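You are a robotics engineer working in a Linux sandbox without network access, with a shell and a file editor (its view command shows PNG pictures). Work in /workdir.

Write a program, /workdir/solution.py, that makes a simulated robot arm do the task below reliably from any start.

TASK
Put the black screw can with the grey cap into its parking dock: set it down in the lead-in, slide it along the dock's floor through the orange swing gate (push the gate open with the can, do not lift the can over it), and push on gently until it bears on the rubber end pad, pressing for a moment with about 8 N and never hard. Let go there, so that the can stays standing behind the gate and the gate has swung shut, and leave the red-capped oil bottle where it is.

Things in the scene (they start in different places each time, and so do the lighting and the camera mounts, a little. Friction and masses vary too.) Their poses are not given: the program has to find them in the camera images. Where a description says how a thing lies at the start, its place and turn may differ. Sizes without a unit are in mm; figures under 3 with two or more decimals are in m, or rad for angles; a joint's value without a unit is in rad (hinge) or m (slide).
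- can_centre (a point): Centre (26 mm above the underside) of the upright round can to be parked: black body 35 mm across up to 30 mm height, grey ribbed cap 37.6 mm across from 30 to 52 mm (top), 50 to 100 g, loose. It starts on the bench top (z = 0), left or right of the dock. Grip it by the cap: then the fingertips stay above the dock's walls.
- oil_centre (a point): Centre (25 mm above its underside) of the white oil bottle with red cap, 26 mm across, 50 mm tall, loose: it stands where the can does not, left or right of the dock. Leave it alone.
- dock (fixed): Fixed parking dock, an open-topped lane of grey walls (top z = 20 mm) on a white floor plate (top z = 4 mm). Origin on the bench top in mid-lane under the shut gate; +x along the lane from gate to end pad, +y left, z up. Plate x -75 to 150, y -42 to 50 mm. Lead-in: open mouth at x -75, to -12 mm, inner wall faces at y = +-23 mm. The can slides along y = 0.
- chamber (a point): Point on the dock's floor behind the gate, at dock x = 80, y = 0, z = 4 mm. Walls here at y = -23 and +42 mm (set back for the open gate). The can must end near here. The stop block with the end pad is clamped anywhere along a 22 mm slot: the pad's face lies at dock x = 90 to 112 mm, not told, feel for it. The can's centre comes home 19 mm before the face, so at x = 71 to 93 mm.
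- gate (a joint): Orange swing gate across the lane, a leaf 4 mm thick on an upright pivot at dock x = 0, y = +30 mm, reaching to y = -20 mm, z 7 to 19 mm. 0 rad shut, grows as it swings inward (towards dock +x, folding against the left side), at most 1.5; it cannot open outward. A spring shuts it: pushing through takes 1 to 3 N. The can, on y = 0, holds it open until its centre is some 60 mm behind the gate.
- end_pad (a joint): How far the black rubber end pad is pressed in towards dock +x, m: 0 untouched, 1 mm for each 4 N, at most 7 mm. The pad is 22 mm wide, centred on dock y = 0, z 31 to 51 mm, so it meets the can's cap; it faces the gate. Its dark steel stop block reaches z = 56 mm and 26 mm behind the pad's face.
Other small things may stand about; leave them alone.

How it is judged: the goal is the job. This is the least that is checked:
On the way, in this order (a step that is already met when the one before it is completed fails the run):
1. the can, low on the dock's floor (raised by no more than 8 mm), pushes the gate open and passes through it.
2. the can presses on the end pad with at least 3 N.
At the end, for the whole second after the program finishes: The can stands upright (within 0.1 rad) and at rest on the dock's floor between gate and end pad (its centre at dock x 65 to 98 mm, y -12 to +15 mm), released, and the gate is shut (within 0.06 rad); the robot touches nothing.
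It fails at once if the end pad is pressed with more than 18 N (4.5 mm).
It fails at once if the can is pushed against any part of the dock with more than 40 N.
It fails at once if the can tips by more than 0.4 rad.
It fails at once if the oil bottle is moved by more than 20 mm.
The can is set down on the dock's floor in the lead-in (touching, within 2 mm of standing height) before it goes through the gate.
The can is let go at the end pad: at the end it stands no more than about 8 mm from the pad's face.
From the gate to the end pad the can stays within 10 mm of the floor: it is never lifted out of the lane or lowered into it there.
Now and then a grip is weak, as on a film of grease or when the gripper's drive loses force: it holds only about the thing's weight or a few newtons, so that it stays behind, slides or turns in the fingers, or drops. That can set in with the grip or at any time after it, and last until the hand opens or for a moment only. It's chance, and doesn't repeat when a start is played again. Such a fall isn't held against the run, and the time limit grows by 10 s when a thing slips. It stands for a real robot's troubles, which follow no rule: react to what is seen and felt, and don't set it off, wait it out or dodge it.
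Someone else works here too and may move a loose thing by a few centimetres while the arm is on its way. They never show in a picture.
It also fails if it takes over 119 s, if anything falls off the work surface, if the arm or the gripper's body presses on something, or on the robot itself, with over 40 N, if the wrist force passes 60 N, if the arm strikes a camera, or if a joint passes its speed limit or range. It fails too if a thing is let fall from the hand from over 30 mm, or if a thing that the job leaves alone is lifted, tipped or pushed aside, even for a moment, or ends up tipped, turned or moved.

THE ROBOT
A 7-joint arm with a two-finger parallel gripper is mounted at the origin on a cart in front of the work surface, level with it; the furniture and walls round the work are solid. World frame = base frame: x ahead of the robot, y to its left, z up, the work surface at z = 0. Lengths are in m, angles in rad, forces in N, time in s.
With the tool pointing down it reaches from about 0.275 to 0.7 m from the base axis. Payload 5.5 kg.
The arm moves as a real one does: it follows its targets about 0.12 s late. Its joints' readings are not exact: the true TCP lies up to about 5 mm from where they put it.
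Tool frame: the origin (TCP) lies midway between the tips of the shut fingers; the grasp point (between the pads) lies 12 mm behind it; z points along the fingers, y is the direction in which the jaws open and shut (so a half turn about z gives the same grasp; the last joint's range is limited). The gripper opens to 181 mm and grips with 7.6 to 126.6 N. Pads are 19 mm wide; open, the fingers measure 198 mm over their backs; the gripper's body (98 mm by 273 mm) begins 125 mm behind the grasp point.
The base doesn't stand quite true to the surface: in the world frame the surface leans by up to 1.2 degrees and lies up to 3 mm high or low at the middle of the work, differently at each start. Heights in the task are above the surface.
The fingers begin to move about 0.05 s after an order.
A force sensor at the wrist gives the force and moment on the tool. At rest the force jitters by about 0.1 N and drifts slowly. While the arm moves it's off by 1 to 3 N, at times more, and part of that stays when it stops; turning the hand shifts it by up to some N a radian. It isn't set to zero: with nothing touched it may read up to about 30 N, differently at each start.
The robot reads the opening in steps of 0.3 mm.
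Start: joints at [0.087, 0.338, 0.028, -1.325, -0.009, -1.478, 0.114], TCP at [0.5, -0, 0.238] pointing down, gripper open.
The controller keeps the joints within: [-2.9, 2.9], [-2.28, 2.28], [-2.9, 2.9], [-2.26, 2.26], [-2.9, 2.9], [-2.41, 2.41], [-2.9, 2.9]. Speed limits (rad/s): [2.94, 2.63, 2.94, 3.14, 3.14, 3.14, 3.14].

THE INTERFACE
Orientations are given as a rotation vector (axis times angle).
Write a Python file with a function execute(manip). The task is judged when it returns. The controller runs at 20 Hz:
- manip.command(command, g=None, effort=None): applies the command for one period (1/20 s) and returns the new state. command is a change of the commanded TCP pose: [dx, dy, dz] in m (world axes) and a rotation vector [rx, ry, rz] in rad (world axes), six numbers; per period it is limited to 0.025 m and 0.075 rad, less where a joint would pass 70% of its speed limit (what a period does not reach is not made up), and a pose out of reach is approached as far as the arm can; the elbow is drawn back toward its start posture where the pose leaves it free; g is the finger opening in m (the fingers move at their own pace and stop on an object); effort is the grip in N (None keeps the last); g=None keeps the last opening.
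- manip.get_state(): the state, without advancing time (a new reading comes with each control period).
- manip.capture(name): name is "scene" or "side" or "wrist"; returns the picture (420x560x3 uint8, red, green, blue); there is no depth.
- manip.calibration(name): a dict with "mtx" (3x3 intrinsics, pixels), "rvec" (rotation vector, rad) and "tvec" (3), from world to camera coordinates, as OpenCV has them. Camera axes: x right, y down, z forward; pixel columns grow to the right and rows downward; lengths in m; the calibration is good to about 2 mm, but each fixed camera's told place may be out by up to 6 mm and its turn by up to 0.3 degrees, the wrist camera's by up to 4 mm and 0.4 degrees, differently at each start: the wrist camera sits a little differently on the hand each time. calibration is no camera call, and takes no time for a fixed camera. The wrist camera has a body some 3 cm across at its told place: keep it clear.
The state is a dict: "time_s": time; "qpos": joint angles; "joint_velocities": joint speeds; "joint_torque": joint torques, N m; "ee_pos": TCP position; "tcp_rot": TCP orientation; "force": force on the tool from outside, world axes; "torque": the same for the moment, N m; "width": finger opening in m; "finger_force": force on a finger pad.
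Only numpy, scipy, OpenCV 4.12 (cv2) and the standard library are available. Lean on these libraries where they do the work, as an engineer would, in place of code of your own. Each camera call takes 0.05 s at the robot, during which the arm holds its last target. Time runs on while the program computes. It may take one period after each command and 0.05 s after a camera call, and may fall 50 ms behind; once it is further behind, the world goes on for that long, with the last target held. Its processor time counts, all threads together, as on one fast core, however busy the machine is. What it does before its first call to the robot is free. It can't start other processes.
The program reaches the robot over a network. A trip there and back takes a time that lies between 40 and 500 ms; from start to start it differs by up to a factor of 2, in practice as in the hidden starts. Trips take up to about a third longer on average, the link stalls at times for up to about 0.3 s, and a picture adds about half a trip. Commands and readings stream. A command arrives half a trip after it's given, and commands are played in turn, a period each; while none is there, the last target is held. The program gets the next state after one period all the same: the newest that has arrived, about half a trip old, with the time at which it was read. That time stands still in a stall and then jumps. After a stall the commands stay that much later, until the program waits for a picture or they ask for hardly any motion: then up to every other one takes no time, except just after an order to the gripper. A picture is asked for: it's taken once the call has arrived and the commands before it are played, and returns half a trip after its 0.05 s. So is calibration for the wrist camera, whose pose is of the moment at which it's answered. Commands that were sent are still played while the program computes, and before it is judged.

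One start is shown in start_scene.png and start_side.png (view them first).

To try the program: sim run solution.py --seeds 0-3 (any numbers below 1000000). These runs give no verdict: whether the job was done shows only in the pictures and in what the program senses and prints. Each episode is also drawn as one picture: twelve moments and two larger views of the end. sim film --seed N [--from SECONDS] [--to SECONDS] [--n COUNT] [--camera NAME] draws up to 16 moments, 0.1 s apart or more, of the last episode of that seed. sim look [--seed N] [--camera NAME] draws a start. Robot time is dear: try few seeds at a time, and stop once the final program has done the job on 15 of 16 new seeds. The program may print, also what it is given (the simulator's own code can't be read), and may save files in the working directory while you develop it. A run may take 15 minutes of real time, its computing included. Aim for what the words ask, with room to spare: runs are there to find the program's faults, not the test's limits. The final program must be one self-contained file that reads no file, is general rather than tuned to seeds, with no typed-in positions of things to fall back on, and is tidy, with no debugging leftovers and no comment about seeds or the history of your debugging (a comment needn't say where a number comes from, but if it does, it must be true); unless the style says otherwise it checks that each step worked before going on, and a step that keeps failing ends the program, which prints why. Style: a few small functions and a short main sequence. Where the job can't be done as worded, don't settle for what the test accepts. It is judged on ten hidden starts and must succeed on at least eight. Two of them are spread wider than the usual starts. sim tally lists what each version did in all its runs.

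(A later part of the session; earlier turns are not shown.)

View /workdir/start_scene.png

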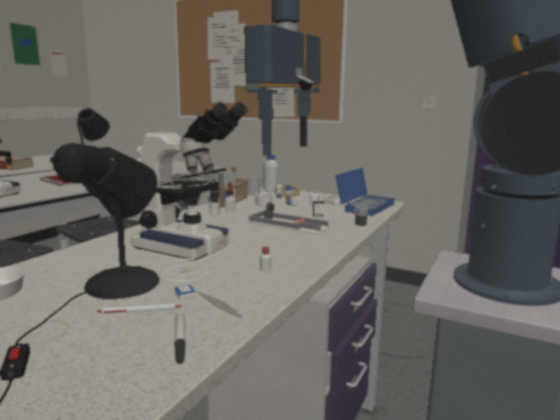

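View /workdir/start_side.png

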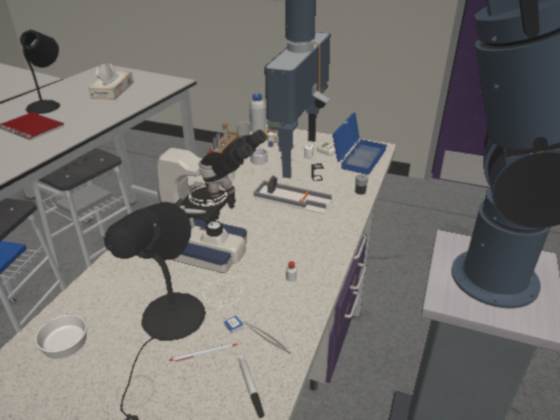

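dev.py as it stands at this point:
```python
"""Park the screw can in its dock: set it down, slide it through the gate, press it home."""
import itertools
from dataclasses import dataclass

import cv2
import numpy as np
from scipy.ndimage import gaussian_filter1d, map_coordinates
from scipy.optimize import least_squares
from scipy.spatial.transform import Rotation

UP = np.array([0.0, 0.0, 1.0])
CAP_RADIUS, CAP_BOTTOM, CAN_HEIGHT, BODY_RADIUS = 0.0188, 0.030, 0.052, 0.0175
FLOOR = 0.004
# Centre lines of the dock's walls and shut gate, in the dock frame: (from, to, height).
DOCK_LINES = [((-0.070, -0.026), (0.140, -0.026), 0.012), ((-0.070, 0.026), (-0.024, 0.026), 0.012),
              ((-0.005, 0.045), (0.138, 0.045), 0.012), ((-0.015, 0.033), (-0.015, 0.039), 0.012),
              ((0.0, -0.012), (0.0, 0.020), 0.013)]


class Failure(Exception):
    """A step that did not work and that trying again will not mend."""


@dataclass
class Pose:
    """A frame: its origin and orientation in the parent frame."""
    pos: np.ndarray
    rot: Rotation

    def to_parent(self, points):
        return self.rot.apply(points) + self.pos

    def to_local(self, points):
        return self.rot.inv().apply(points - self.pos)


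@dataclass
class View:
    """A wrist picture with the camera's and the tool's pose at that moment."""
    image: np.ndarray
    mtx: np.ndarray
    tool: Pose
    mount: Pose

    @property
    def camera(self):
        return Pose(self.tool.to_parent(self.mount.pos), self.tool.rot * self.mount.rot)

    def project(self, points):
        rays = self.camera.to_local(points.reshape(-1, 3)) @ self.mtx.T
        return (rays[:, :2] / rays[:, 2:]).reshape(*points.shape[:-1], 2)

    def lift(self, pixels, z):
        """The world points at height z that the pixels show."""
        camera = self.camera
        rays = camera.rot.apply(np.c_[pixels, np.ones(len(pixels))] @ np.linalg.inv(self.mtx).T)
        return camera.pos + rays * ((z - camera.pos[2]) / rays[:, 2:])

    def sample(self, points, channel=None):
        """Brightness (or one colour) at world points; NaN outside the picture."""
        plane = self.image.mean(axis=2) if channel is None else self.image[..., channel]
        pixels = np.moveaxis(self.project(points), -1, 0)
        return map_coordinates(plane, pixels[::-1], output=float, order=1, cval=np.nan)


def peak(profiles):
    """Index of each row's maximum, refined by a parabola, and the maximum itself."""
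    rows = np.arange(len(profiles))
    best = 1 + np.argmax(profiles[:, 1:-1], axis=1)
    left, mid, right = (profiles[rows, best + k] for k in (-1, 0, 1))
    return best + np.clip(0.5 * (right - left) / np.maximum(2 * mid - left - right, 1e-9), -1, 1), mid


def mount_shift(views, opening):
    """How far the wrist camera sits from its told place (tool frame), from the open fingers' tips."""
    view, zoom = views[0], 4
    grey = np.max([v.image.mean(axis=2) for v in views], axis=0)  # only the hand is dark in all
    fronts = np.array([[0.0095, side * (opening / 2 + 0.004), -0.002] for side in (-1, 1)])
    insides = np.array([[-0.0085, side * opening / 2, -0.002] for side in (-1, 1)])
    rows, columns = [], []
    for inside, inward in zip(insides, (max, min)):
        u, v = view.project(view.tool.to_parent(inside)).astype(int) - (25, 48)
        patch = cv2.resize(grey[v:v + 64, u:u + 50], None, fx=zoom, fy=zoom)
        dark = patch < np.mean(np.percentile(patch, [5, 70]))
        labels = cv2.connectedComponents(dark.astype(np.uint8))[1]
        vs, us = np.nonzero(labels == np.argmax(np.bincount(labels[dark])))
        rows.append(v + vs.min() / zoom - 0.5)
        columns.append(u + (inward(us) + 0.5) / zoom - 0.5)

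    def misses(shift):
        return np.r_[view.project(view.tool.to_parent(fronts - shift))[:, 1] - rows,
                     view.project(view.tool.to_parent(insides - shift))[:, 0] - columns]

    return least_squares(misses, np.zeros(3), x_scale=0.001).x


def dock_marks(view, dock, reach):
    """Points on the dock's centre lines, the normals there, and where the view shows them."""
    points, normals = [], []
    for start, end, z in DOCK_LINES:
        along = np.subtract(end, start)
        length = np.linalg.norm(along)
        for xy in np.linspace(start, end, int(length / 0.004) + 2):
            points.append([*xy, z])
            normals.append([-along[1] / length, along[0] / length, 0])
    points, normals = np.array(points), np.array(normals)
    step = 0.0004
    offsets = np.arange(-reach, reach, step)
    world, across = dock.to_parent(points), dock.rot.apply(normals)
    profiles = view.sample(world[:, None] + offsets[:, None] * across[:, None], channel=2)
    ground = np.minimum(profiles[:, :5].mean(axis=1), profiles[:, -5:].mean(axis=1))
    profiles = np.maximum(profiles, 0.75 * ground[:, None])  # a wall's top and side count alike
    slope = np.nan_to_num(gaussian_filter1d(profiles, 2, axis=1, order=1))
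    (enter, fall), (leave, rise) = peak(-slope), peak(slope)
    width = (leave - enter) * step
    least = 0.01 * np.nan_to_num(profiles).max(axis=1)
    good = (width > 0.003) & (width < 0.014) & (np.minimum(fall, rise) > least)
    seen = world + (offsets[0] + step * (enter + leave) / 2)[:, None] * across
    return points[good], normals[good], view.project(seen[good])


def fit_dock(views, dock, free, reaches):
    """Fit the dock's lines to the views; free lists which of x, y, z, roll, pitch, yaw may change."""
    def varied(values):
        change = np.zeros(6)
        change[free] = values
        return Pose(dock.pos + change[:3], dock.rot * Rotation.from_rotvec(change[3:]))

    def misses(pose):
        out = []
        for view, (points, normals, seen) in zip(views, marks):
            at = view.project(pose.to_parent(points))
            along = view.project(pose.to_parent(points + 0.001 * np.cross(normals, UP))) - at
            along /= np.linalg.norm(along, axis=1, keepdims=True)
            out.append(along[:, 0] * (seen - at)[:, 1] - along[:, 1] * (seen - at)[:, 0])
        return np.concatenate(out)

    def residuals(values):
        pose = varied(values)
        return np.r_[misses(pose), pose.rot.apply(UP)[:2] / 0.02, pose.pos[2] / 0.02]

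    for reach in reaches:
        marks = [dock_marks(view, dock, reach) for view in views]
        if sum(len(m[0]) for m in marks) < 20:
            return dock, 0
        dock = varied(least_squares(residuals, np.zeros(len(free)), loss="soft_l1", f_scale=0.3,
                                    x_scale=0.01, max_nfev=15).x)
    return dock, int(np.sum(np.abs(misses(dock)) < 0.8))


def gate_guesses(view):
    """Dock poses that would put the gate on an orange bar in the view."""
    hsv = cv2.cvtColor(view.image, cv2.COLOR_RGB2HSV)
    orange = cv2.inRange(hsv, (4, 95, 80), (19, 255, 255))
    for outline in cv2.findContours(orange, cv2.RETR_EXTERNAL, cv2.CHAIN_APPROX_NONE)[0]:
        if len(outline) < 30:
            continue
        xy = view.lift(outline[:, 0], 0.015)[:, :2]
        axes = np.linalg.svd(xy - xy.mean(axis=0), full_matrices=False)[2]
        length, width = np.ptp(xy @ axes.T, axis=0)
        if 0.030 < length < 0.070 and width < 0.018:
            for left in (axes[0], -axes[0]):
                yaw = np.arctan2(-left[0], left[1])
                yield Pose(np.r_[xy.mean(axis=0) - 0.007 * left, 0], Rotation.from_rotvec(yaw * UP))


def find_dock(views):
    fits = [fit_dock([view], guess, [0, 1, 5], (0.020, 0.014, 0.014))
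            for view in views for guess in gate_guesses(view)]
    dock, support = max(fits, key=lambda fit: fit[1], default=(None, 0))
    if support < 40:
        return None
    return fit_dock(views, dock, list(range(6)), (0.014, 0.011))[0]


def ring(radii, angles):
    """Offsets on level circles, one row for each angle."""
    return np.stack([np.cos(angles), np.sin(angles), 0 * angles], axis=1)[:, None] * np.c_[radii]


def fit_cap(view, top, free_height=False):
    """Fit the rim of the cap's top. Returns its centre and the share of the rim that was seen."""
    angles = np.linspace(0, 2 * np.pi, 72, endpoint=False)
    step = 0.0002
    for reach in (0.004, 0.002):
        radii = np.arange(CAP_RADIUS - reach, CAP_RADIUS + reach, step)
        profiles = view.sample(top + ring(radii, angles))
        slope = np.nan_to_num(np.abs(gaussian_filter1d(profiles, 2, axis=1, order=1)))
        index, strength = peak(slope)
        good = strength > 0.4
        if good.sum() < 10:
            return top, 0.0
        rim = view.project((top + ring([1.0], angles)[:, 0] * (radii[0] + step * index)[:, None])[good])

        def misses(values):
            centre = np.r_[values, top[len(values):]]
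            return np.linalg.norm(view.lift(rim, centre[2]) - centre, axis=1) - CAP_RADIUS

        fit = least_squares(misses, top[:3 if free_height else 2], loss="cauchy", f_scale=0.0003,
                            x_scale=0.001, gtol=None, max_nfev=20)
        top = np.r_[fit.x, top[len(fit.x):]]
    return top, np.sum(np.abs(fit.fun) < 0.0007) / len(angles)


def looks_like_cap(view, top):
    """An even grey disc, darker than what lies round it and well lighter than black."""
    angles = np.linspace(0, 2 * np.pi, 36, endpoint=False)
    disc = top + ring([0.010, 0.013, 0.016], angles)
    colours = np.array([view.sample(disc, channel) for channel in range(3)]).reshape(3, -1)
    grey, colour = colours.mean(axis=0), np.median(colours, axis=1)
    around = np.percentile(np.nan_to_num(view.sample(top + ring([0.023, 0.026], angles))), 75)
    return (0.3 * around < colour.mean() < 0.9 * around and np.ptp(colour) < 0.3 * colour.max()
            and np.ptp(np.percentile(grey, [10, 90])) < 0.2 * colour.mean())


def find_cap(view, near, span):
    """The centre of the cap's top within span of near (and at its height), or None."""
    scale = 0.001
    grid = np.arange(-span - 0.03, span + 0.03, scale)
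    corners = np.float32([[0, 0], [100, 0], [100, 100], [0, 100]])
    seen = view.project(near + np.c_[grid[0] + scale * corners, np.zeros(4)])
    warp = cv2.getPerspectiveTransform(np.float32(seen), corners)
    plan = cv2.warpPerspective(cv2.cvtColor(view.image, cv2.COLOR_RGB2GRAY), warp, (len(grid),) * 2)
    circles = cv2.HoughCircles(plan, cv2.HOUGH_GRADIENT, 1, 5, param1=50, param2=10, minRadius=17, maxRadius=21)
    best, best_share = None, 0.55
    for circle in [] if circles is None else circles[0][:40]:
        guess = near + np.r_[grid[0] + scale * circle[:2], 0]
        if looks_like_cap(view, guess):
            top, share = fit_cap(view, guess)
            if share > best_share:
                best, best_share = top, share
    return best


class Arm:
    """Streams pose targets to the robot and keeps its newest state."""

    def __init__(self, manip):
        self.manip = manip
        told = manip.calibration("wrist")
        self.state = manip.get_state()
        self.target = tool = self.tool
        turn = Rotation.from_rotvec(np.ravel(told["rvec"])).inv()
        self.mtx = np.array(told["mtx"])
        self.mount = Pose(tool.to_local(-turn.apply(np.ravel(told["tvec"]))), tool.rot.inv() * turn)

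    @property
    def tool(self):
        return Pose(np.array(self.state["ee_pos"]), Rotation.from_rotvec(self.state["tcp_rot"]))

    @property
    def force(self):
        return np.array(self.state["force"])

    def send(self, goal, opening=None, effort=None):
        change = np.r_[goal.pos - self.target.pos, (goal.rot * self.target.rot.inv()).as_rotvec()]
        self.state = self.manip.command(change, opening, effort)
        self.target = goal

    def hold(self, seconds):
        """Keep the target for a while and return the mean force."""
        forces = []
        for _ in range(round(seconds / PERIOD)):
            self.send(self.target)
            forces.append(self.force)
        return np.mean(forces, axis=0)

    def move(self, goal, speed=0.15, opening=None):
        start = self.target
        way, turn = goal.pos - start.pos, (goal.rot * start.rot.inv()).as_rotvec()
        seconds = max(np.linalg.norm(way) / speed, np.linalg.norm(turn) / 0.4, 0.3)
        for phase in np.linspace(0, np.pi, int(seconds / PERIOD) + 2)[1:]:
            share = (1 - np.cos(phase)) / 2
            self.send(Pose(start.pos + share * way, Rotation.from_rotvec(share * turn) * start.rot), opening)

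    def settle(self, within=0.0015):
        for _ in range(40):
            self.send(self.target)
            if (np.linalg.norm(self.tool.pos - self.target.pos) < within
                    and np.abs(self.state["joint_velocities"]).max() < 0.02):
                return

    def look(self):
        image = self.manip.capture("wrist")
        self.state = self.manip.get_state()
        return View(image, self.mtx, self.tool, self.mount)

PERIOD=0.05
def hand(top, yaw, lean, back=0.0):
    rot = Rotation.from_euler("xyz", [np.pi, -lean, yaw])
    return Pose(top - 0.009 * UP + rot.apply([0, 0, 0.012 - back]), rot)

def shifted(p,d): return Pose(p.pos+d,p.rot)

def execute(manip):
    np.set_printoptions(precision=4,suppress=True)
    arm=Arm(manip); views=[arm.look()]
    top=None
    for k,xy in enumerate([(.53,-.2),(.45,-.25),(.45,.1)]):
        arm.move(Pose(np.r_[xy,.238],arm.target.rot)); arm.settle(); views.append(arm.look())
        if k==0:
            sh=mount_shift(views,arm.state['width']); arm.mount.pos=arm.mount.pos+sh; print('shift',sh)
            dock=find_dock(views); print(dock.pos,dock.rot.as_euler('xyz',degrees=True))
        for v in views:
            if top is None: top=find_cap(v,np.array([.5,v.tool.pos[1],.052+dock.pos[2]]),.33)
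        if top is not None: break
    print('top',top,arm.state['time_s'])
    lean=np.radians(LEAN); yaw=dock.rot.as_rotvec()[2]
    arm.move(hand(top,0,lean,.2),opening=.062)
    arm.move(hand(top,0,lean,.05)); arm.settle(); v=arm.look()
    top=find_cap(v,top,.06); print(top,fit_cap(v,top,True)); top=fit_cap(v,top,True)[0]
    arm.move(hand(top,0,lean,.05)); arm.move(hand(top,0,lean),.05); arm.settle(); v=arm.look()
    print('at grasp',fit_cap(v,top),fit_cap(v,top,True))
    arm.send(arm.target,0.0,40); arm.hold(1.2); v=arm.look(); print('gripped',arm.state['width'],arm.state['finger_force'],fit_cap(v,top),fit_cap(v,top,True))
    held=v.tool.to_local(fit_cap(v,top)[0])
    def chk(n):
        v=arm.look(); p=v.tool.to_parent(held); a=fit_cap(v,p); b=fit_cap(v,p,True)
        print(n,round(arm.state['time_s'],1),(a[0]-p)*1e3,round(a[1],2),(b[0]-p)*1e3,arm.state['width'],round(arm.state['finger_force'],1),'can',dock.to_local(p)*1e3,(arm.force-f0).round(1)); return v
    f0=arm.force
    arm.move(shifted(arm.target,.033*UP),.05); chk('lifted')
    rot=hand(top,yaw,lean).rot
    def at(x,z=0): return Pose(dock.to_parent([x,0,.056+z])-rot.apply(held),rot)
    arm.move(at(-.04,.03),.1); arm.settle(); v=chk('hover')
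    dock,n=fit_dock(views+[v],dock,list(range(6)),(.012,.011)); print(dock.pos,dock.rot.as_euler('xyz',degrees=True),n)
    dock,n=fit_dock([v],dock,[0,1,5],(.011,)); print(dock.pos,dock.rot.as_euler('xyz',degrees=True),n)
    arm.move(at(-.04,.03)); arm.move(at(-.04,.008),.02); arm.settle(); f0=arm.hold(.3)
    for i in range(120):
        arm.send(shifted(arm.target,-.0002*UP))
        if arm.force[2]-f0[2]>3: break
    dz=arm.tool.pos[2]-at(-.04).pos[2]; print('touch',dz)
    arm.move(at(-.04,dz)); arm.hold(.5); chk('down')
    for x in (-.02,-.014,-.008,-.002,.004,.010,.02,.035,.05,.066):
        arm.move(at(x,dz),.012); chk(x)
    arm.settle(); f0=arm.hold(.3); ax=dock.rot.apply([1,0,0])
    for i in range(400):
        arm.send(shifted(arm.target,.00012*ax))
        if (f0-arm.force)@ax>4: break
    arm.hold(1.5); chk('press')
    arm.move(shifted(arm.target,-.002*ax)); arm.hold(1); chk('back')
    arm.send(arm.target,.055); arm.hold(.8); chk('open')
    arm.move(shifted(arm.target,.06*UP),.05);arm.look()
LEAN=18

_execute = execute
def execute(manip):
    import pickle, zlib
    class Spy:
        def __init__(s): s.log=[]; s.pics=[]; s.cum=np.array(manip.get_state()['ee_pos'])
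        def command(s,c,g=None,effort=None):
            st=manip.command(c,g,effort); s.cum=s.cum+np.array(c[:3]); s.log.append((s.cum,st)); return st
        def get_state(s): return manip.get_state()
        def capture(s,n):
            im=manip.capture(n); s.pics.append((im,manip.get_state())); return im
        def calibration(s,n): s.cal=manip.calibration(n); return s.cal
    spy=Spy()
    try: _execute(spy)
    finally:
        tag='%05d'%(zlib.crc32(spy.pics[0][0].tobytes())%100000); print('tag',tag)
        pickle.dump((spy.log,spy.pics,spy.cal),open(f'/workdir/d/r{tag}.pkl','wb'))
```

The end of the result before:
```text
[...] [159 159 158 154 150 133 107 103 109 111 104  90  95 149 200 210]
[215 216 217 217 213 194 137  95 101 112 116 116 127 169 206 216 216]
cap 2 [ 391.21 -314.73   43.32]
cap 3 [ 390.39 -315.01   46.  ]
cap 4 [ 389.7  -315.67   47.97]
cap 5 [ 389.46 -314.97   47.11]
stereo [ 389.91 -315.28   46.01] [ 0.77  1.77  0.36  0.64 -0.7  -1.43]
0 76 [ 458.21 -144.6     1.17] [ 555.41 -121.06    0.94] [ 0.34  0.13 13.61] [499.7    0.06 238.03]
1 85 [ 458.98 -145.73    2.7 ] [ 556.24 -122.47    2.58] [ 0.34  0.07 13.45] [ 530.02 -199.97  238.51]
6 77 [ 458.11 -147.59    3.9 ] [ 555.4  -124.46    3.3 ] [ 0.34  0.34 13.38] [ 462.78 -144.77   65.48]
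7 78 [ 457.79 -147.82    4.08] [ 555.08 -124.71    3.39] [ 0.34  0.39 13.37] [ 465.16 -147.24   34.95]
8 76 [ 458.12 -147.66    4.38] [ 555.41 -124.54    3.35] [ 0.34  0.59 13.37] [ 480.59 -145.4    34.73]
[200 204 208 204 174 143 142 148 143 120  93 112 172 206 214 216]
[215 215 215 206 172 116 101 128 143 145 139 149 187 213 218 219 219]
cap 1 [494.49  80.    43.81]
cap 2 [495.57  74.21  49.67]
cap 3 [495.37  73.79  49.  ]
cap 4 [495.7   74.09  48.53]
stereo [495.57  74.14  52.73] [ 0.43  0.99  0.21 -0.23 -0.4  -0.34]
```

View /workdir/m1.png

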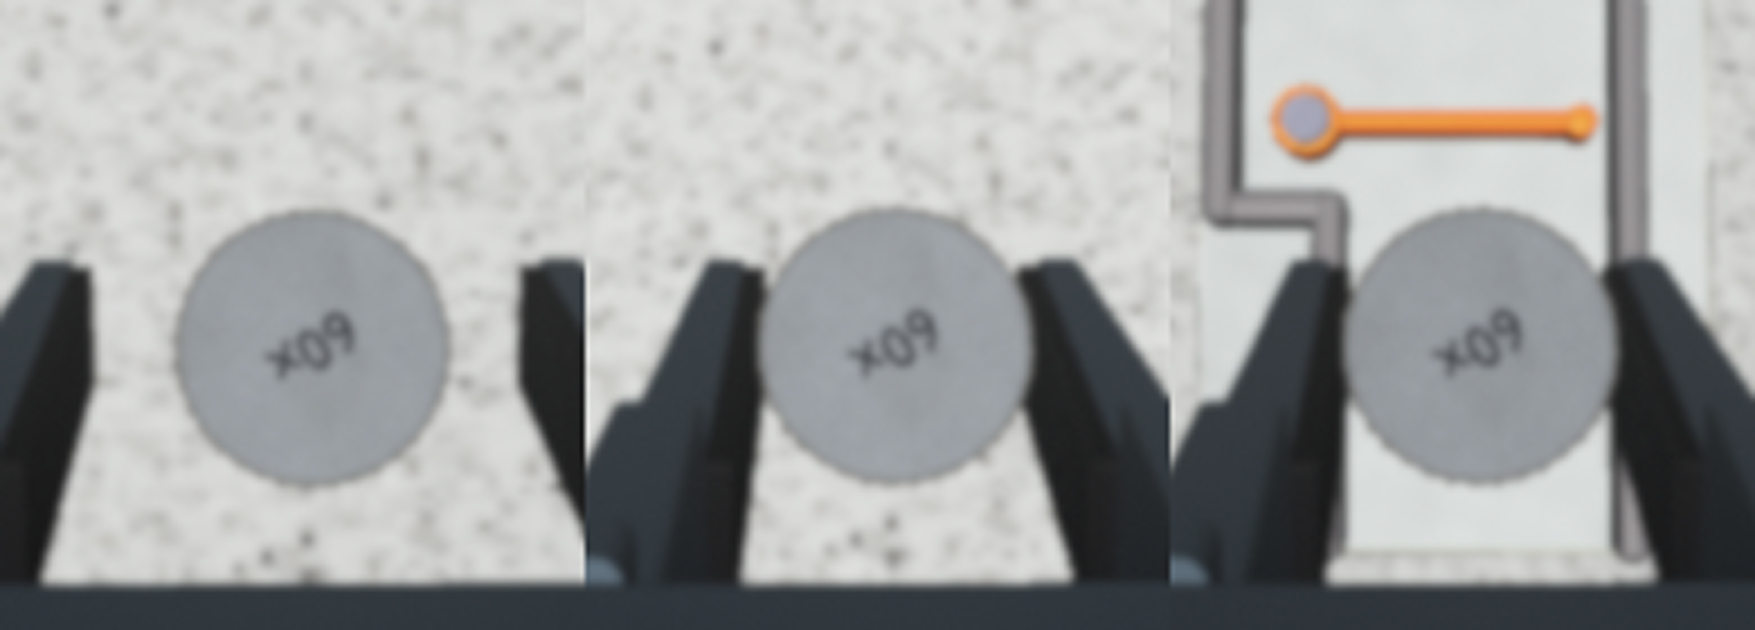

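```bash
cd /workdir; cat > solution.py <<'E'
"""Park the screw can in its dock: set it down, slide it through the gate, press it home."""
import itertools
from dataclasses import dataclass

import cv2
import numpy as np
from scipy.ndimage import gaussian_filter1d, map_coordinates
from scipy.optimize import least_squares
from scipy.spatial.transform import Rotation

PERIOD = 0.05
UP = np.array([0.0, 0.0, 1.0])

# The can's place is always given by the centre of its cap's top.
CAN_HEIGHT = 0.052
RIM_RADIUS = 0.01855  # of the cap's top as it shows in a picture
GRIP_DEPTH = 0.009  # grasp point below the cap's top
OPENING, GRIP_FORCE = 0.062, 40.0

# Dock frame. Lines are the centre lines of the walls and the shut gate: (from, to, height).
FLOOR = 0.004
GATE_LINE = ((0.0, -0.012), (0.0, 0.020), 0.013)
INNER_LINES = [((-0.005, -0.0263), (0.140, -0.0263), 0.012), ((-0.005, 0.0453), (0.138, 0.0453), 0.012),
               ((-0.015, 0.033), (-0.015, 0.039), 0.012), GATE_LINE]
ALL_LINES = INNER_LINES + [((-0.070, -0.0263), (-0.009, -0.0263), 0.012),
                           ((-0.070, 0.0263), (-0.024, 0.0263), 0.012)]
SET_DOWN_X, PAST_GATE_X, LAST_X = -0.038, 0.066, 0.099
CHECKS_X = (-0.014, -0.008, -0.002, 0.005, 0.013, 0.024, 0.037, 0.051, PAST_GATE_X)
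CARRY_HEIGHT = 0.032  # of the can's underside over the bench
PRESS_FORCE, PAD_STIFFNESS = 8.0, 4000.0

LOOKOUTS = [(0.48, -0.20), (0.45, 0.12), (0.44, -0.30)]
# Room the hand keeps out of (lower and upper corners): the microscope's eyepieces, and its stand.
KEEP_OUT = np.array([[(0.545, 0.095, 0.285), (0.72, 0.215, 0.345)], [(0.59, 0.085, 0.0), (0.80, 0.45, 0.30)]])
# Front of the gripper's body, the wrist camera and the wrist, in the tool frame.
HAND_FRONT = np.array([(0.049, y, z) for y in np.linspace(-0.137, 0.137, 9) for z in (-0.137, -0.20, -0.26)]
                      + [(0.091, y, z) for y in (-0.022, 0.008) for z in (-0.229, -0.259)]
                      + [(0.04, y, -0.32) for y in (-0.04, 0.04)])
SHOULDER, WRIST, TIGHTEST_FOLD = np.array([0, 0, 0.322]), np.array([0, 0, -0.456]), 0.31


class Failure(Exception):
    """A step did not work, and trying again will not mend it."""


class Retry(Exception):
    """A step did not work, but taking hold of the can afresh may mend it."""


@dataclass
class Pose:
    """A frame: its origin and orientation in the parent frame."""
    pos: np.ndarray
    rot: Rotation

    def to_parent(self, points):
        return self.rot.apply(points) + self.pos

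    def to_local(self, points):
        return self.rot.inv().apply(points - self.pos)

    def shifted(self, offset):
        return Pose(self.pos + offset, self.rot)


# ---------------------------------------------------------------- seeing

@dataclass
class View:
    """A wrist picture, with the tool's pose at that moment and the camera's pose on the tool."""
    image: np.ndarray
    mtx: np.ndarray
    tool: Pose
    mount: Pose

    @property
    def camera(self):
        return Pose(self.tool.to_parent(self.mount.pos), self.tool.rot * self.mount.rot)

    def project(self, points):
        rays = self.camera.to_local(points.reshape(-1, 3)) @ self.mtx.T
        return (rays[:, :2] / rays[:, 2:]).reshape(*points.shape[:-1], 2)

    def lift(self, pixels, z):
        """The world points at height z that the pixels show."""
        camera = self.camera
        rays = camera.rot.apply(np.c_[pixels, np.ones(len(pixels))] @ np.linalg.inv(self.mtx).T)
        return camera.pos + rays * ((z - camera.pos[2]) / rays[:, 2:])

    def sample(self, points, channel=1):
        """One colour channel at world points; NaN outside the picture."""
        pixels = np.moveaxis(self.project(points), -1, 0)
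        return map_coordinates(self.image[..., channel], pixels[::-1], output=float, order=1, cval=np.nan)


def peak(profiles):
    """Index of each row's maximum, refined by a parabola, and the maximum itself."""
    rows = np.arange(len(profiles))
    best = 1 + np.argmax(profiles[:, 1:-1], axis=1)
    left, mid, right = (profiles[rows, best + k] for k in (-1, 0, 1))
    return best + np.clip(0.5 * (right - left) / np.maximum(2 * mid - left - right, 1e-9), -1, 1), mid


def mount_error(views, opening):
    """How far the wrist camera sits from its told place (tool frame), from the open fingers' tips."""
    view, zoom = views[0], 4
    grey = np.max([v.image.mean(axis=2) for v in views], axis=0)  # only the hand is dark in all
    fronts = np.array([[0.0095, side * (opening / 2 + 0.004), -0.002] for side in (-1, 1)])
    insides = np.array([[-0.0085, side * opening / 2, -0.002] for side in (-1, 1)])
    rows, columns = [], []
    for inside, inmost in zip(insides, (np.max, np.min)):
        u, v = view.project(view.tool.to_parent(inside)).astype(int) - (25, 48)
        patch = cv2.resize(grey[v:v + 64, u:u + 50], None, fx=zoom, fy=zoom)
        dark = patch < np.mean(np.percentile(patch, [5, 70]))
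        labels = cv2.connectedComponents(dark.astype(np.uint8))[1]
        vs, us = np.nonzero(labels == np.argmax(np.bincount(labels[dark])))
        rows.append(v + vs.min() / zoom - 0.5)
        columns.append(u + (inmost(us) + 0.5) / zoom - 0.5)

    def misses(shift):
        return np.r_[view.project(view.tool.to_parent(fronts - shift))[:, 1] - rows,
                     view.project(view.tool.to_parent(insides - shift))[:, 0] - columns]

    return np.clip(least_squares(misses, np.zeros(3), x_scale=0.001).x, -0.006, 0.006)


def dock_marks(view, dock, lines, reach):
    """Points on the dock's lines, the lines' directions there, and the pixels where they are seen."""
    points, directions = [], []
    for start, end, z in lines:
        along = np.subtract(end, start)
        for xy in np.linspace(start, end, int(np.linalg.norm(along) / 0.004) + 2):
            points.append([*xy, z])
            directions.append([*along / np.linalg.norm(along), 0])
    points, directions = np.array(points), np.array(directions)
    step = 0.0004
    offsets = np.arange(-reach, reach, step)
    world, across = dock.to_parent(points), dock.rot.apply(np.cross(UP, directions))
    profiles = view.sample(world[:, None] + offsets[:, None] * across[:, None], channel=2)
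    ground = np.minimum(profiles[:, :5].mean(axis=1), profiles[:, -5:].mean(axis=1))
    profiles = np.maximum(profiles, 0.75 * ground[:, None])  # a wall's top and side count alike
    slope = np.nan_to_num(gaussian_filter1d(profiles, 2, axis=1, order=1))
    (enter, fall), (leave, rise) = peak(-slope), peak(slope)
    width = (leave - enter) * step
    good = (width > 0.003) & (width < 0.014) & (np.minimum(fall, rise) > 0.01 * ground)
    seen = world + (offsets[0] + step * (enter + leave) / 2)[:, None] * across
    return points[good], directions[good], view.project(seen[good])


def mark_misses(view, dock, points, directions, seen):
    """How far, in pixels, each mark lies beside its line."""
    at = view.project(dock.to_parent(points))
    along = view.project(dock.to_parent(points + 0.001 * directions)) - at
    miss = seen - at
    return (along[:, 0] * miss[:, 1] - along[:, 1] * miss[:, 0]) / np.linalg.norm(along, axis=1)


def fit_dock(view, dock, lines, reaches, pitch=False):
    """Fit the dock's place and turn to a view. Returns its pose and how many marks agree."""
    def varied(change):
        return Pose(dock.pos + change[:3], dock.rot * Rotation.from_rotvec([0, change[4], change[3]]))

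    def residuals(change):
        pose = varied(change)
        priors = pose.pos[2] / 0.02, pose.rot.apply([1, 0, 0])[2] / (0.06 if pitch else 0.002)
        return np.r_[mark_misses(view, pose, *marks), priors]

    for reach in reaches:
        marks = dock_marks(view, dock, lines, reach)
        if len(marks[0]) < 20:
            return dock, 0
        dock = varied(least_squares(residuals, np.zeros(5), loss="soft_l1", f_scale=0.3, x_scale=0.01,
                                    max_nfev=15).x)
    return dock, np.sum(np.abs(mark_misses(view, dock, *marks)) < 0.8)


def gate_guesses(view):
    """Dock poses that would put the gate on an orange bar in the view."""
    orange = cv2.inRange(cv2.cvtColor(view.image, cv2.COLOR_RGB2HSV), (4, 95, 80), (19, 255, 255))
    for outline in cv2.findContours(orange, cv2.RETR_EXTERNAL, cv2.CHAIN_APPROX_NONE)[0]:
        if len(outline) < 30:
            continue
        xy = view.lift(outline[:, 0], 0.015)[:, :2]
        axes = np.linalg.svd(xy - xy.mean(axis=0), full_matrices=False)[2]
        length, width = np.ptp(xy @ axes.T, axis=0)
        if 0.030 < length < 0.070 and width < 0.018:
            for left in (axes[0], -axes[0]):
                turn = Rotation.from_rotvec(np.arctan2(-left[0], left[1]) * UP)
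                yield Pose(np.r_[xy.mean(axis=0) - 0.007 * left, 0], turn)


def find_dock(views):
    fits = [fit_dock(view, guess, ALL_LINES, (0.020, 0.014, 0.014, 0.012))
            for view in views for guess in gate_guesses(view)]
    dock, support = max(fits, key=lambda fit: fit[1], default=(None, 0))
    return dock if support >= 65 else None


def rings(radii, count):
    """Offsets on level circles, one row for each of count directions."""
    angles = np.linspace(0, 2 * np.pi, count, endpoint=False)
    return np.stack([np.cos(angles), np.sin(angles), 0 * angles], axis=1)[:, None] * np.c_[radii]


def fit_cap(view, top, free_height=False):
    """Fit the rim of the cap's top. Returns its centre and the share of the rim that agrees."""
    step, count = 0.0002, 120

    def misses(values):
        centre = np.r_[values, top[len(values):]]
        return np.linalg.norm(view.lift(rim, centre[2]) - centre, axis=1) - RIM_RADIUS

    for reach in (0.004, 0.002):
        radii = np.arange(RIM_RADIUS - reach, RIM_RADIUS + reach, step)
        profiles = view.sample(top + rings(radii, count))
        index, strength = peak(np.nan_to_num(np.abs(gaussian_filter1d(profiles, 2, axis=1, order=1))))
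        good = strength > 0.4
        if good.sum() < 20:
            return top, 0.0
        rim = view.project((top + rings([1.0], count)[:, 0] * (radii[0] + step * index)[:, None])[good])
        fit = least_squares(misses, top[:3 if free_height else 2], loss="cauchy", f_scale=0.0003,
                            x_scale=0.001, gtol=None, max_nfev=12)
        top = np.r_[fit.x, top[len(fit.x):]]
    return top, np.sum(np.abs(fit.fun) < 0.0007) / count


def looks_like_cap(view, top):
    """An even grey disc, darker than what lies round it and well lighter than black."""
    disc = top + rings([0.010, 0.013, 0.016], 36)
    colours = np.array([view.sample(disc, channel).ravel() for channel in range(3)])
    colour = np.median(colours, axis=1)
    around = np.percentile(np.nan_to_num(view.sample(top + rings([0.023, 0.026], 36))), 75)
    return (0.3 * around < colour[1] < 0.92 * around and np.ptp(colour) < 0.3 * colour.max()
            and np.ptp(np.percentile(colours[1], [10, 90])) < 0.2 * colour[1])


def find_cap(view, near, span):
    """The centre of the cap's top within span of near (and at its height), or None."""
    scale, half = 0.001, span + 0.03
    corners = np.float32([[0, 0], [100, 0], [100, 100], [0, 100]])
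    seen = view.project(near + np.c_[scale * corners - half, np.zeros(4)])
    warp = cv2.getPerspectiveTransform(np.float32(seen), corners)
    plan = cv2.warpPerspective(view.image[..., 1], warp, (int(2 * half / scale),) * 2)
    circles = cv2.HoughCircles(plan, cv2.HOUGH_GRADIENT, 1, 5, param1=50, param2=10, minRadius=17, maxRadius=21)
    guesses = [] if circles is None else [near + np.r_[scale * c[:2] - half, 0] for c in circles[0][:40]]
    fits = [fit_cap(view, guess) for guess in guesses if looks_like_cap(view, guess)]
    top, share = max(fits, key=lambda fit: fit[1], default=(None, 0))
    return top if share > 0.5 else None


# ---------------------------------------------------------------- moving

class Arm:
    """Streams pose targets to the robot and keeps its newest state."""

    def __init__(self, manip):
        self.manip = manip
        told = manip.calibration("wrist")
        self.state = manip.get_state()
        self.target = tool = self.tool
        turn = Rotation.from_rotvec(np.ravel(told["rvec"])).inv()
        self.mtx = np.array(told["mtx"])
        self.mount = Pose(tool.to_local(-turn.apply(np.ravel(told["tvec"]))), tool.rot.inv() * turn)
        self.held = None  # the cap's top in the tool frame, while the can is in the hand

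    @property
    def tool(self):
        return Pose(np.array(self.state["ee_pos"]), Rotation.from_rotvec(self.state["tcp_rot"]))

    @property
    def force(self):
        return np.array(self.state["force"])

    def send(self, goal, opening=None):
        change = np.r_[goal.pos - self.target.pos, (goal.rot * self.target.rot.inv()).as_rotvec()]
        self.state = self.manip.command(change, opening, GRIP_FORCE)
        self.target = goal
        if self.held is not None and self.state["width"] < 0.034:
            self.held = None
            raise Retry("the can slipped out of the fingers")

    def hold(self, seconds):
        """Keep the target for a while and return the mean force."""
        forces = []
        for _ in range(round(seconds / PERIOD)):
            self.send(self.target)
            forces.append(self.force)
        return np.mean(forces, axis=0)

    def move(self, goal, speed=0.15, opening=None):
        """A straight move with smooth ends that backs off if it meets something."""
        start, rest = self.target, self.force
        way, turn = goal.pos - start.pos, (goal.rot * start.rot.inv()).as_rotvec()
        seconds = max(np.linalg.norm(way) / speed, np.linalg.norm(turn) / 0.4, 0.2)
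        for phase in np.linspace(0, np.pi, int(seconds / PERIOD) + 2)[1:]:
            share = (1 - np.cos(phase)) / 2
            self.send(Pose(start.pos + share * way, Rotation.from_rotvec(share * turn) * start.rot), opening)
            push = self.force - rest
            if -push @ way > 10 * np.linalg.norm(way):
                self.send(self.tool.shifted(-0.005 * way / np.linalg.norm(way)))
                raise Retry("the hand met something on its way")

    def settle(self, within=0.0012):
        """Wait until the arm has come to rest at its target."""
        for _ in range(50):
            self.send(self.target)
            miss = np.linalg.norm(self.tool.pos - self.target.pos)
            if miss < within and np.abs(self.state["joint_velocities"]).max() < 0.02:
                return
        if miss > 0.006:
            self.target = self.tool
            raise Retry("the arm did not reach its target")

    def fingers(self, opening):
        """Order an opening and wait until it is reached or the fingers bear on something."""
        for _ in range(50):
            self.send(self.target, opening)
            bearing = opening == 0 and self.state["finger_force"] > 0.9 * GRIP_FORCE
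            if bearing or abs(self.state["width"] - opening) < 0.002:
                return

    def look(self):
        image = self.manip.capture("wrist")
        self.state = self.manip.get_state()
        return View(image, self.mtx, self.tool, self.mount)


def hand_at(top, yaw, lean, back=0.0):
    """The tool's pose for a grip on the cap, leaning back about the jaws' axis and drawn back along itself."""
    rot = Rotation.from_euler("xyz", [np.pi, -lean, yaw])
    return Pose(top - GRIP_DEPTH * UP + rot.apply([0, 0, 0.012 - back]), rot)


def in_lane(dock, x, y=0.0):
    """The cap's top when the can stands on the dock's floor."""
    return dock.to_parent([x, y, FLOOR + CAN_HEIGHT])


def stands_in_dock(dock, top):
    x, y, _ = dock.to_local(top)
    return -0.060 < x < 0.110 and -0.010 < y < 0.028


def choose_stance(dock, top):
    """The hand's yaw in the lane and its lean: as square and upright as the microscope allows."""
    def cost(stance):
        yaw, lean = stance
        places = [(in_lane(dock, x), yaw) for x in np.linspace(SET_DOWN_X, LAST_X, 6)]
        places.append((top, yaw if stands_in_dock(dock, top) else 0.0))
        poses = [hand_at(place, turn, lean, back) for place, turn in places for back in (0.0, 0.05)]
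        points = np.vstack([pose.to_parent(HAND_FRONT) for pose in poses])[:, None]
        room = np.linalg.norm(points - np.clip(points, KEEP_OUT[:, 0], KEEP_OUT[:, 1]), axis=2).min()
        fold = min(np.linalg.norm(pose.to_parent(WRIST) - SHOULDER) for pose in poses)
        return fold < TIGHTEST_FOLD, -min(room, 0.025), (lean + yaw) if room > 0 else -(lean + yaw)

    lane_yaw = dock.rot.as_rotvec()[2]
    return min(itertools.product(lane_yaw + np.radians([0, 10, 20]), np.radians(np.arange(0, 31, 3))), key=cost)


# ---------------------------------------------------------------- the job's steps

def survey(arm, dock=None):
    """Look over the bench from above until the dock and the can have been seen."""
    views, first = [arm.look()], dock is None
    for xy in LOOKOUTS:
        arm.move(Pose(np.r_[xy, 0.238], Rotation.from_rotvec([np.pi, 0, 0])), speed=0.2)
        arm.settle(0.003)
        views.append(arm.look())
        if first and len(views) == 2:
            arm.mount.pos += mount_error(views, arm.state["width"])
        dock = dock or find_dock(views)
        for view in views[::-1] if dock else []:
            top = find_cap(view, np.r_[view.tool.pos[:2], dock.pos[2] + CAN_HEIGHT], 0.33)
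            if top is not None and 0.28 < np.linalg.norm(top[:2]) < 0.70:
                return dock, top
    raise Failure("no upright can was seen" if dock else "the dock was not seen")


def sight_can(arm, top, yaw, lean):
    """Hover over where the can was and return where it is now, or None."""
    if np.linalg.norm(arm.target.pos - top) > 0.15:
        arm.move(hand_at(top, yaw, lean, back=0.19), speed=0.2, opening=OPENING)
    for back in (0.05, 0.11):
        arm.move(hand_at(top, yaw, lean, back), opening=OPENING)
        arm.settle(0.002)
        view = arm.look()
        seen = find_cap(view, top, 0.10)
        if seen is not None:
            return fit_cap(view, seen, free_height=True)[0]
    return None


def grasp(arm, top, yaw, lean):
    """Go down round the cap, make sure it is still there, and grip it."""
    above = hand_at(top, yaw, lean, back=0.05)
    if np.linalg.norm(above.pos - arm.target.pos) > 0.006:
        arm.move(above, speed=0.08)
        arm.settle(0.002)
    arm.move(hand_at(top, yaw, lean), speed=0.04)
    arm.settle()
    view = arm.look()
    seen = find_cap(view, top, 0.02)
    if seen is None or np.linalg.norm(seen - top) > 0.012:
        raise Retry("the can is no longer between the fingers")
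    top = fit_cap(view, seen, free_height=True)[0]
    if np.linalg.norm(hand_at(top, yaw, lean).pos - arm.target.pos) > 0.003:
        arm.move(hand_at(top, yaw, lean), speed=0.02)
        arm.settle()
    arm.fingers(0.0)
    view = arm.look()
    top, share = fit_cap(view, top)
    if share < 0.5 or abs(arm.state["width"] - 2 * RIM_RADIUS) > 0.002:
        raise Retry("the fingers did not shut on the cap")
    arm.held = view.tool.to_local(top)
    print("GRASP", arm.state["time_s"], top, arm.held, share)  # DEV


def check_grip(arm):
    """Make sure from a picture that the can has not moved in the fingers. Returns the view."""
    view = arm.look()
    expected = view.tool.to_parent(arm.held)
    level, share = fit_cap(view, expected)
    top = fit_cap(view, level, free_height=True)[0]
    print("  chk %.1f" % arm.state["time_s"], ((level - expected)[:2] * 1e3).round(2), "dz %.1f" % ((top - expected)[2] * 1e3), "share %.2f" % share, arm.state["width"], round(arm.state["finger_force"], 1))  # DEV
    if share < 0.4 or np.linalg.norm(level - expected) > 0.0012 or abs(top[2] - expected[2]) > 0.004:
        if share < 0.4:
            seen = find_cap(view, expected, 0.02)
            top = expected - 0.015 * UP if seen is None else fit_cap(view, seen, free_height=True)[0]
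        arm.held = view.tool.to_local(top)
        raise Retry("the can moved in the fingers")
    return view


def holding_at(arm, top, rot):
    """The tool's pose that brings the held cap's top to a place."""
    return Pose(top - rot.apply(arm.held), rot)


def carry(arm, dock, yaw, lean):
    """Lift the can over the walls to above the lead-in. Returns the dock as seen from there."""
    start, rot = arm.target.to_parent(arm.held), hand_at(UP, yaw, lean).rot
    end = in_lane(dock, SET_DOWN_X) + (CARRY_HEIGHT - FLOOR) * UP
    arm.move(arm.target.shifted(CARRY_HEIGHT * UP), speed=0.05)
    arm.hold(0.15)
    check_grip(arm)
    if abs(start[1] - end[1]) > 0.09:  # cross the bench along its free front, and stop short of the walls
        beside = np.array([min(start[0], end[0]), end[1] + 0.085 * np.sign(start[1] - end[1]), end[2]])
        arm.move(holding_at(arm, beside, arm.target.rot), speed=0.10)
        check_grip(arm)
    arm.move(holding_at(arm, end, rot), speed=0.08)
    arm.settle()
    return close_look(check_grip(arm), dock)


def close_look(view, dock):
    """Refine the dock's pose from nearby, on the lines that the hand does not hide."""
    near, support = fit_dock(view, dock, INNER_LINES, (0.014, 0.012, 0.011), pitch=True)
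    print("DOCK", support, (near.pos - dock.pos) * 1e3, near.pos, near.rot.as_euler("xyz", degrees=True))  # DEV
    if support < 35 or np.linalg.norm(near.pos - dock.pos) > 0.015:
        raise Failure("the dock does not look as it did from above")
    return near


def touch_down(arm, top):
    """Lower the held can till it touches, about where its top would be at top. Returns the force without contact."""
    goal = holding_at(arm, top, arm.target.rot)
    arm.move(goal.shifted(0.004 * UP), speed=0.018)
    arm.settle(0.0008)
    rest = arm.hold(0.2)
    sag = arm.tool.pos[2] - arm.target.pos[2]
    while (arm.force - rest)[2] < 1.5:
        if arm.target.pos[2] < goal.pos[2] - 0.007:
            raise Retry("no floor was felt under the can")
        lead = arm.tool.pos[2] - sag - arm.target.pos[2]  # small, since the arm is stiff and news is late
        arm.send(arm.target.shifted(-np.clip(0.0008 - lead, 0.00001, 0.00008) * UP))
    print("TOUCH", arm.state["time_s"], (arm.tool.pos[2] - goal.pos[2]) * 1e3, sag * 1e3)  # DEV
    arm.send(arm.target.shifted((arm.tool.pos[2] - sag + 0.0003 - arm.target.pos[2]) * UP))
    arm.hold(0.3)
    return rest


class Slide:
    """Moves the held can along the lane, from where it stands, so that it bears lightly on the floor."""

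    def __init__(self, arm, dock, rest):
        self.arm, self.dock, self.rest = arm, dock, rest
        self.x, self.y, self.z = dock.to_local(arm.target.to_parent(arm.held))
        self.rise = 0.0

    @property
    def true_x(self):
        return self.dock.to_local(self.arm.tool.to_parent(self.arm.held))[0]

    @property
    def push(self):
        return (self.rest - self.arm.force) @ self.dock.rot.apply([1, 0, 0])

    def step(self, forward, sink=0.00001):
        load = (self.arm.force - self.rest)[2] - 1.5 - 1000 * max(self.rise, 0)
        self.rise = np.clip(self.rise + (0.00001 * min(1 + load, 10) if load > 0 else -sink), -0.003, 0.004)
        self.x += forward
        self.y -= np.clip(self.y, -0.0003, 0.0003)
        top = self.dock.to_parent([self.x, self.y, self.z + self.rise])
        self.arm.send(holding_at(self.arm, top, self.arm.target.rot))

    def through_gate(self):
        for stop in CHECKS_X:
            if stop > self.x:
                while self.x < stop - 1e-6:
                    self.step(min(0.0005, stop - self.x))
                    if self.push > 12:
                        self.step(self.true_x - self.x - 0.003)
                        raise Retry("the can is stuck in the lane")
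                check_grip(self.arm)

    def find_pad(self):
        """Creep on, never far ahead of the last reading, until the pad pushes back."""
        self.arm.hold(0.4)
        self.rest[:2] = self.arm.hold(0.2)[:2]
        checked = self.x
        while self.push < 2.5:
            if self.x > LAST_X:
                raise Retry("the end pad was not felt")
            if self.x > checked + 0.008 and self.push < 1:
                check_grip(self.arm)
                checked = self.x
            self.step(np.clip(0.002 - (self.x - self.true_x), 0.00002, 0.0002), sink=0)

    def press(self):
        """Bring the pad's force to PRESS_FORCE, keep it there for a moment, and ease off."""
        face = self.true_x - self.push / PAD_STIFFNESS
        print("PAD", self.arm.state["time_s"], face, self.push, self.x)  # DEV
        self.step(face + 0.8 * PRESS_FORCE / PAD_STIFFNESS - self.x, sink=0)
        pressed = 0.0
        for _ in range(round(6 / PERIOD)):
            self.step(0.03 * (PRESS_FORCE - self.push) / PAD_STIFFNESS, sink=0)
            pressed += PERIOD * (abs(self.push - PRESS_FORCE) < 1.2)
            if pressed > 0.7 or self.true_x > face + 0.004:
                break
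        face = self.true_x - self.push / PAD_STIFFNESS
        print("PRESSED", self.arm.state["time_s"], face, self.push, pressed)  # DEV
        self.step(face - 0.0003 - self.x, sink=0)
        for _ in range(round(3 / PERIOD)):  # a loaded pad would throw the can back when it is let go
            self.step(-0.00002, sink=0)
            if self.push < 1:
                break
        check_grip(self.arm)
        if pressed <= 0.7:
            raise Retry("the pad's force did not hold")
        return face


def let_go(arm):
    """Open the fingers and draw the hand back clear of the can. Returns where the cap should be."""
    top = arm.tool.to_parent([0, 0, -0.021] if arm.held is None else arm.held)
    arm.held = None
    arm.fingers(OPENING)
    arm.move(arm.target.shifted(arm.target.rot.apply([0, 0, -0.045])), speed=0.06)
    return top


def check_parked(arm, dock, home, yaw, lean):
    """Make sure from a picture that the can stands at the pad and that the gate has shut."""
    arm.move(hand_at(in_lane(dock, 0.015), yaw, lean, back=0.06), speed=0.08)
    arm.settle(0.002)
    view = arm.look()
    top = find_cap(view, in_lane(dock, home), 0.03)
    gate = mark_misses(view, dock, *dock_marks(view, dock, [GATE_LINE], 0.008))
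    print("END", arm.state["time_s"], None if top is None else dock.to_local(top), home, gate.round(1))  # DEV
    if top is None or dock.to_local(top)[0] < home - 0.005 or abs(dock.to_local(top)[1]) > 0.010:
        raise Retry("the can does not stand at the pad")
    if len(gate) < 4 or np.median(np.abs(gate)) > 3:
        raise Failure("the gate has not shut")


def recover(arm, dock):
    """Set the can down if it is still in the air, and let go. Returns where to look for it."""
    top = arm.target.to_parent([0, 0, -0.021] if arm.held is None else arm.held)
    top[2] = dock.pos[2] + CAN_HEIGHT + FLOOR * stands_in_dock(dock, top)
    if arm.held is not None and arm.target.to_parent(arm.held)[2] > top[2] + 0.006:
        try:
            touch_down(arm, top)
        except Retry as trouble:
            print("while setting the can down:", trouble)
    let_go(arm)
    return top


def execute(manip):
    arm = Arm(manip)
    try:
        dock, top = survey(arm)
        for _ in range(6):
            try:
                yaw, lean = choose_stance(dock, top)
                print("STANCE", arm.state["time_s"], top, dock.pos, np.degrees([dock.rot.as_rotvec()[2], yaw, lean]))  # DEV
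                seen = sight_can(arm, top, yaw if stands_in_dock(dock, top) else 0.0, lean)
                if seen is None:
                    dock, top = survey(arm, dock)
                    continue
                top = seen
                yaw, lean = choose_stance(dock, top)
                if stands_in_dock(dock, top):
                    rest = arm.hold(0.2)
                    grasp(arm, top, yaw, lean)
                else:
                    grasp(arm, top, 0.0, lean)
                    dock = carry(arm, dock, yaw, lean)
                    rest = touch_down(arm, in_lane(dock, SET_DOWN_X))
                slide = Slide(arm, dock, rest)
                slide.through_gate()
                slide.find_pad()
                home = slide.press()
                let_go(arm)
                check_parked(arm, dock, home, yaw, lean)
                print("The can is parked.")
                return
            except Retry as trouble:
                print("Trying again:", trouble)
                top = recover(arm, dock)
        raise Failure("too many tries failed")
    except (Failure, Retry) as trouble:
        print("Stopped:", trouble)
E
cat > mk.sh <<'E'
(cat solution.py; echo 'np.set_printoptions(precision=4,suppress=True)'; cat logger.py) > dev.py
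E
sh mk.sh; sim run dev.py --seeds 1; sim run dev.py --seeds 4
```

```text
seed 1: ran (98.58 s, 0.26 s of it while the program computed)
  peaks (forces smoothed over 0.04 s; joint_speed as a share of its limit): {'wrist_N': 46.23, 'joint_speed': 0.19}
  printed:
    STANCE 4.6417 [ 0.389  -0.3159  0.0445] [ 0.5861 -0.1189 -0.0075] [-15.8432 -15.8432   0.    ]
    GRASP 12.1333 [ 0.3909 -0.3135  0.0502] [-0.0013  0.     -0.022 ] 0.9666666666666667
    Trying again: the hand met something on its way
    STANCE 14.4667 [ 0.3912 -0.3134  0.0445] [ 0.5861 -0.1189 -0.0075] [-15.8432 -15.8432   0.    ]
    Trying again: the arm did not reach its target
    STANCE 18.0583 [ 0.3919 -0.3142  0.0445] [ 0.5861 -0.1189 -0.0075] [-15.8432 -15.8432   0.    ]
    GRASP 25.1417 [ 0.4014 -0.3072  0.0503] [ 0.0007  0.     -0.0225] 0.9416666666666667
      chk 26.7 [ 0.03 -0.01] dz -1.3 share 0.95 0.03685 40.0
      chk 28.6 [ 0. -0.] dz -1.2 share 0.94 0.03685 40.0
      chk 32.1 [0.01 0.  ] dz -1.2 share 0.93 0.03685 40.0
    DOCK 71 [-0.802  -0.9433  4.4097] [ 0.5853 -0.1198 -0.0031] [ -0.0042   1.0714 -16.2741]
    TOUCH 42.75 -2.229058919627644 -0.5284989503283808
      chk 46.3 [ 0.17 -0.07] dz -1.7 share 0.91 0.03685 40.0
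      chk 47.7 [ 0.17 -0.07] dz -1.7 share 0.91 0.03685 40.0
      chk 49.0 [ 0.18 -0.08] dz -1.7 share 0.91 0.03685 40.0
      chk 50.5 [ 0.19 -0.08] dz -1.7 share 0.91 0.03685 40.0
      chk 52.1 [ 0.18 -0.08] dz -1.8 share 0.91 0.03685 40.0
      chk 53.9 [ 0.15 -0.08] dz -1.9 share 0.93 0.03685 40.0
      chk 55.9 [ 0.16 -0.09] dz -1.9 share 0.93 0.03685 40.0
      chk 58.1 [ 0.13 -0.07] dz -2.1 share 0.93 0.03685 40.0
      chk 60.4 [ 0.15 -0.08] dz -2.1 share 0.92 0.03685 40.0
      chk 65.6 [ 0.16 -0.09] dz -2.1 share 0.91 0.03685 40.0
    PAD 68.775 0.07820071598373117 2.76412387690074 0.08068046417495921
    PRESSED 74.825 0.07839303740251662 5.899461125373672 0.0
      chk 76.2 [ 0.17 -0.07] dz -2.1 share 0.92 0.03685 40.0
    Trying again: the pad's force did not hold
    STANCE 77.7417 [ 0.661  -0.1419  0.0529] [ 0.5853 -0.1198 -0.0031] [-16.2736 -16.2736   0.    ]
    GRASP 84.475 [ 0.66   -0.1413  0.0473] [ 0.0005  0.0001 -0.0225] 0.9333333333333333
    PAD 86.0833 0.07613288899686692 2.503445208590136 0.07901172308677491
    PRESSED 91.525 0.07798944189615929 6.9574673125389594 0.7000000000000001
      chk 93.1 [ 0. -0.] dz 0.2 share 0.94 0.03685 40.0
    END 96.9917 [0.0784 0.0005 0.056 ] 0.07798944189615929 [-0.4 -0.4 -0.4 -0.4 -0.5 -0.4 -0.4 -0.5 -0.5 -0.5]
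    The can is parked.
    tag 63769
seed 1 drawn, picture: /workdir/pics/film_6_1.png
1 run
seed 4: ran (99.49 s, 0.24 s of it while the program computed)
  peaks (forces smoothed over 0.04 s; joint_speed as a share of its limit): {'wrist_N': 42.28, 'joint_speed': 0.32}
  printed:
    STANCE 3.675 [0.4964 0.0753 0.0507] [ 0.4973 -0.1362 -0.0013] [13.4492 13.4492 18.    ]
    GRASP 14.5417 [0.4956 0.0743 0.0521] [ 0.0023 -0.     -0.0194] 0.9333333333333333
      chk 15.8 [ 0.02 -0.02] dz -0.5 share 0.93 0.03685 40.0
      chk 17.7 [0.04 0.03] dz -0.5 share 0.93 0.03685 40.0
      chk 19.9 [0.03 0.02] dz -1.3 share 0.93 0.03685 40.0
    DOCK 78 [-0.5402 -3.2852  2.6108] [ 0.4968 -0.1395  0.0013] [-0.0006  0.5712 13.3177]
    TOUCH 25.325 -0.05946884633543231 0.45851702633942226
      chk 28.6 [0.11 0.05] dz -1.0 share 0.78 0.03685 40.0
      chk 29.6 [0.11 0.07] dz -1.1 share 0.78 0.03685 40.0
      chk 30.7 [0.12 0.1 ] dz -0.8 share 0.82 0.03685 40.0
      chk 31.9 [0.11 0.12] dz -0.8 share 0.83 0.03685 40.0
      chk 33.2 [0.08 0.08] dz -1.0 share 0.82 0.03685 40.0
      chk 35.0 [0.06 0.07] dz -1.0 share 0.86 0.03685 40.0
      chk 36.7 [0.05 0.03] dz -1.0 share 0.91 0.03685 40.0
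      chk 38.8 [0.03 0.03] dz -1.1 share 0.93 0.03685 40.0
      chk 40.8 [0.02 0.04] dz -1.1 share 0.93 0.03685 40.0
      chk 44.0 [0.01 0.05] dz -1.2 share 0.93 0.03685 40.0
      chk 46.4 [0.07 0.04] dz -0.9 share 0.81 0.03685 40.0
    PAD 47.65 0.08427093035726364 2.71770215370731 0.08688132174588242
    PRESSED 48.8 0.08456099151987864 7.282132354587963 0.7000000000000001
      chk 52.3 [-0.02  0.  ] dz -1.3 share 0.89 0.03685 40.0
    END 55.4083 [ 0.0733 -0.0011  0.0559] 0.08456099151987864 [0.2 0.2 0.2 0.2 0.2 0.1 0.1 0.2 0.2 0.2]
    Trying again: the can does not stand at the pad
    STANCE 56.25 [ 0.4912 -0.1409  0.0573] [ 0.4968 -0.1395  0.0013] [13.3176 13.3176  0.    ]
    GRASP 63.2083 [ 0.5675 -0.124   0.0535] [-0.0014  0.     -0.0194] 0.9333333333333333
    PAD 64.6167 0.07129917190132248 2.73348496870835 0.07404267879381003
    PRESSED 67.175 0.07545260681957036 0.0009642529740298057 0.0
      chk 67.7 [ 0. -0.] dz 0.1 share 0.94 0.03685 40.0
    Trying again: the pad's force did not hold
    STANCE 69.0583 [ 0.5704 -0.1221  0.0573] [ 0.4968 -0.1395  0.0013] [13.3176 13.3176  0.    ]
    GRASP 74.3917 [ 0.5729 -0.1211  0.0529] [-0.0009  0.0001 -0.0215] 0.9333333333333333
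    PAD 75.85 0.07699234761298873 3.3441557276274003 0.07982774042955397
    PRESSED 78.3917 0.08105420904049661 -0.04672589371119766 0.0
      chk 79.0 [0.03 0.02] dz 0.9 share 0.95 0.03685 40.0
    Trying again: the pad's force did not hold
    STANCE 80.3083 [ 0.5759 -0.1208  0.0573] [ 0.4968 -0.1395  0.0013] [13.3176 13.3176  0.    ]
    GRASP 84.9667 [ 0.5778 -0.1217  0.0529] [-0.0006  0.0001 -0.0209] 0.9333333333333333
    PAD 86.375 0.08197389845722959 2.5476864579463823 0.0847021611013583
    PRESSED 91.2667 0.0836295670300669 7.642026753518317 0.7000000000000001
      chk 94.8 [ 0.01 -0.  ] dz 0.8 share 0.93 0.03685 40.0
    END 97.9833 [ 0.0842 -0.001   0.056 ] 0.0836295670300669 [0.5 0.3 0.3 0.3 0.3 0.3 0.3 0.3 0.3 0.4]
    The can is parked.
    tag 06203
seed 4 drawn, picture: /workdir/pics/film_7_4.png
1 run
```

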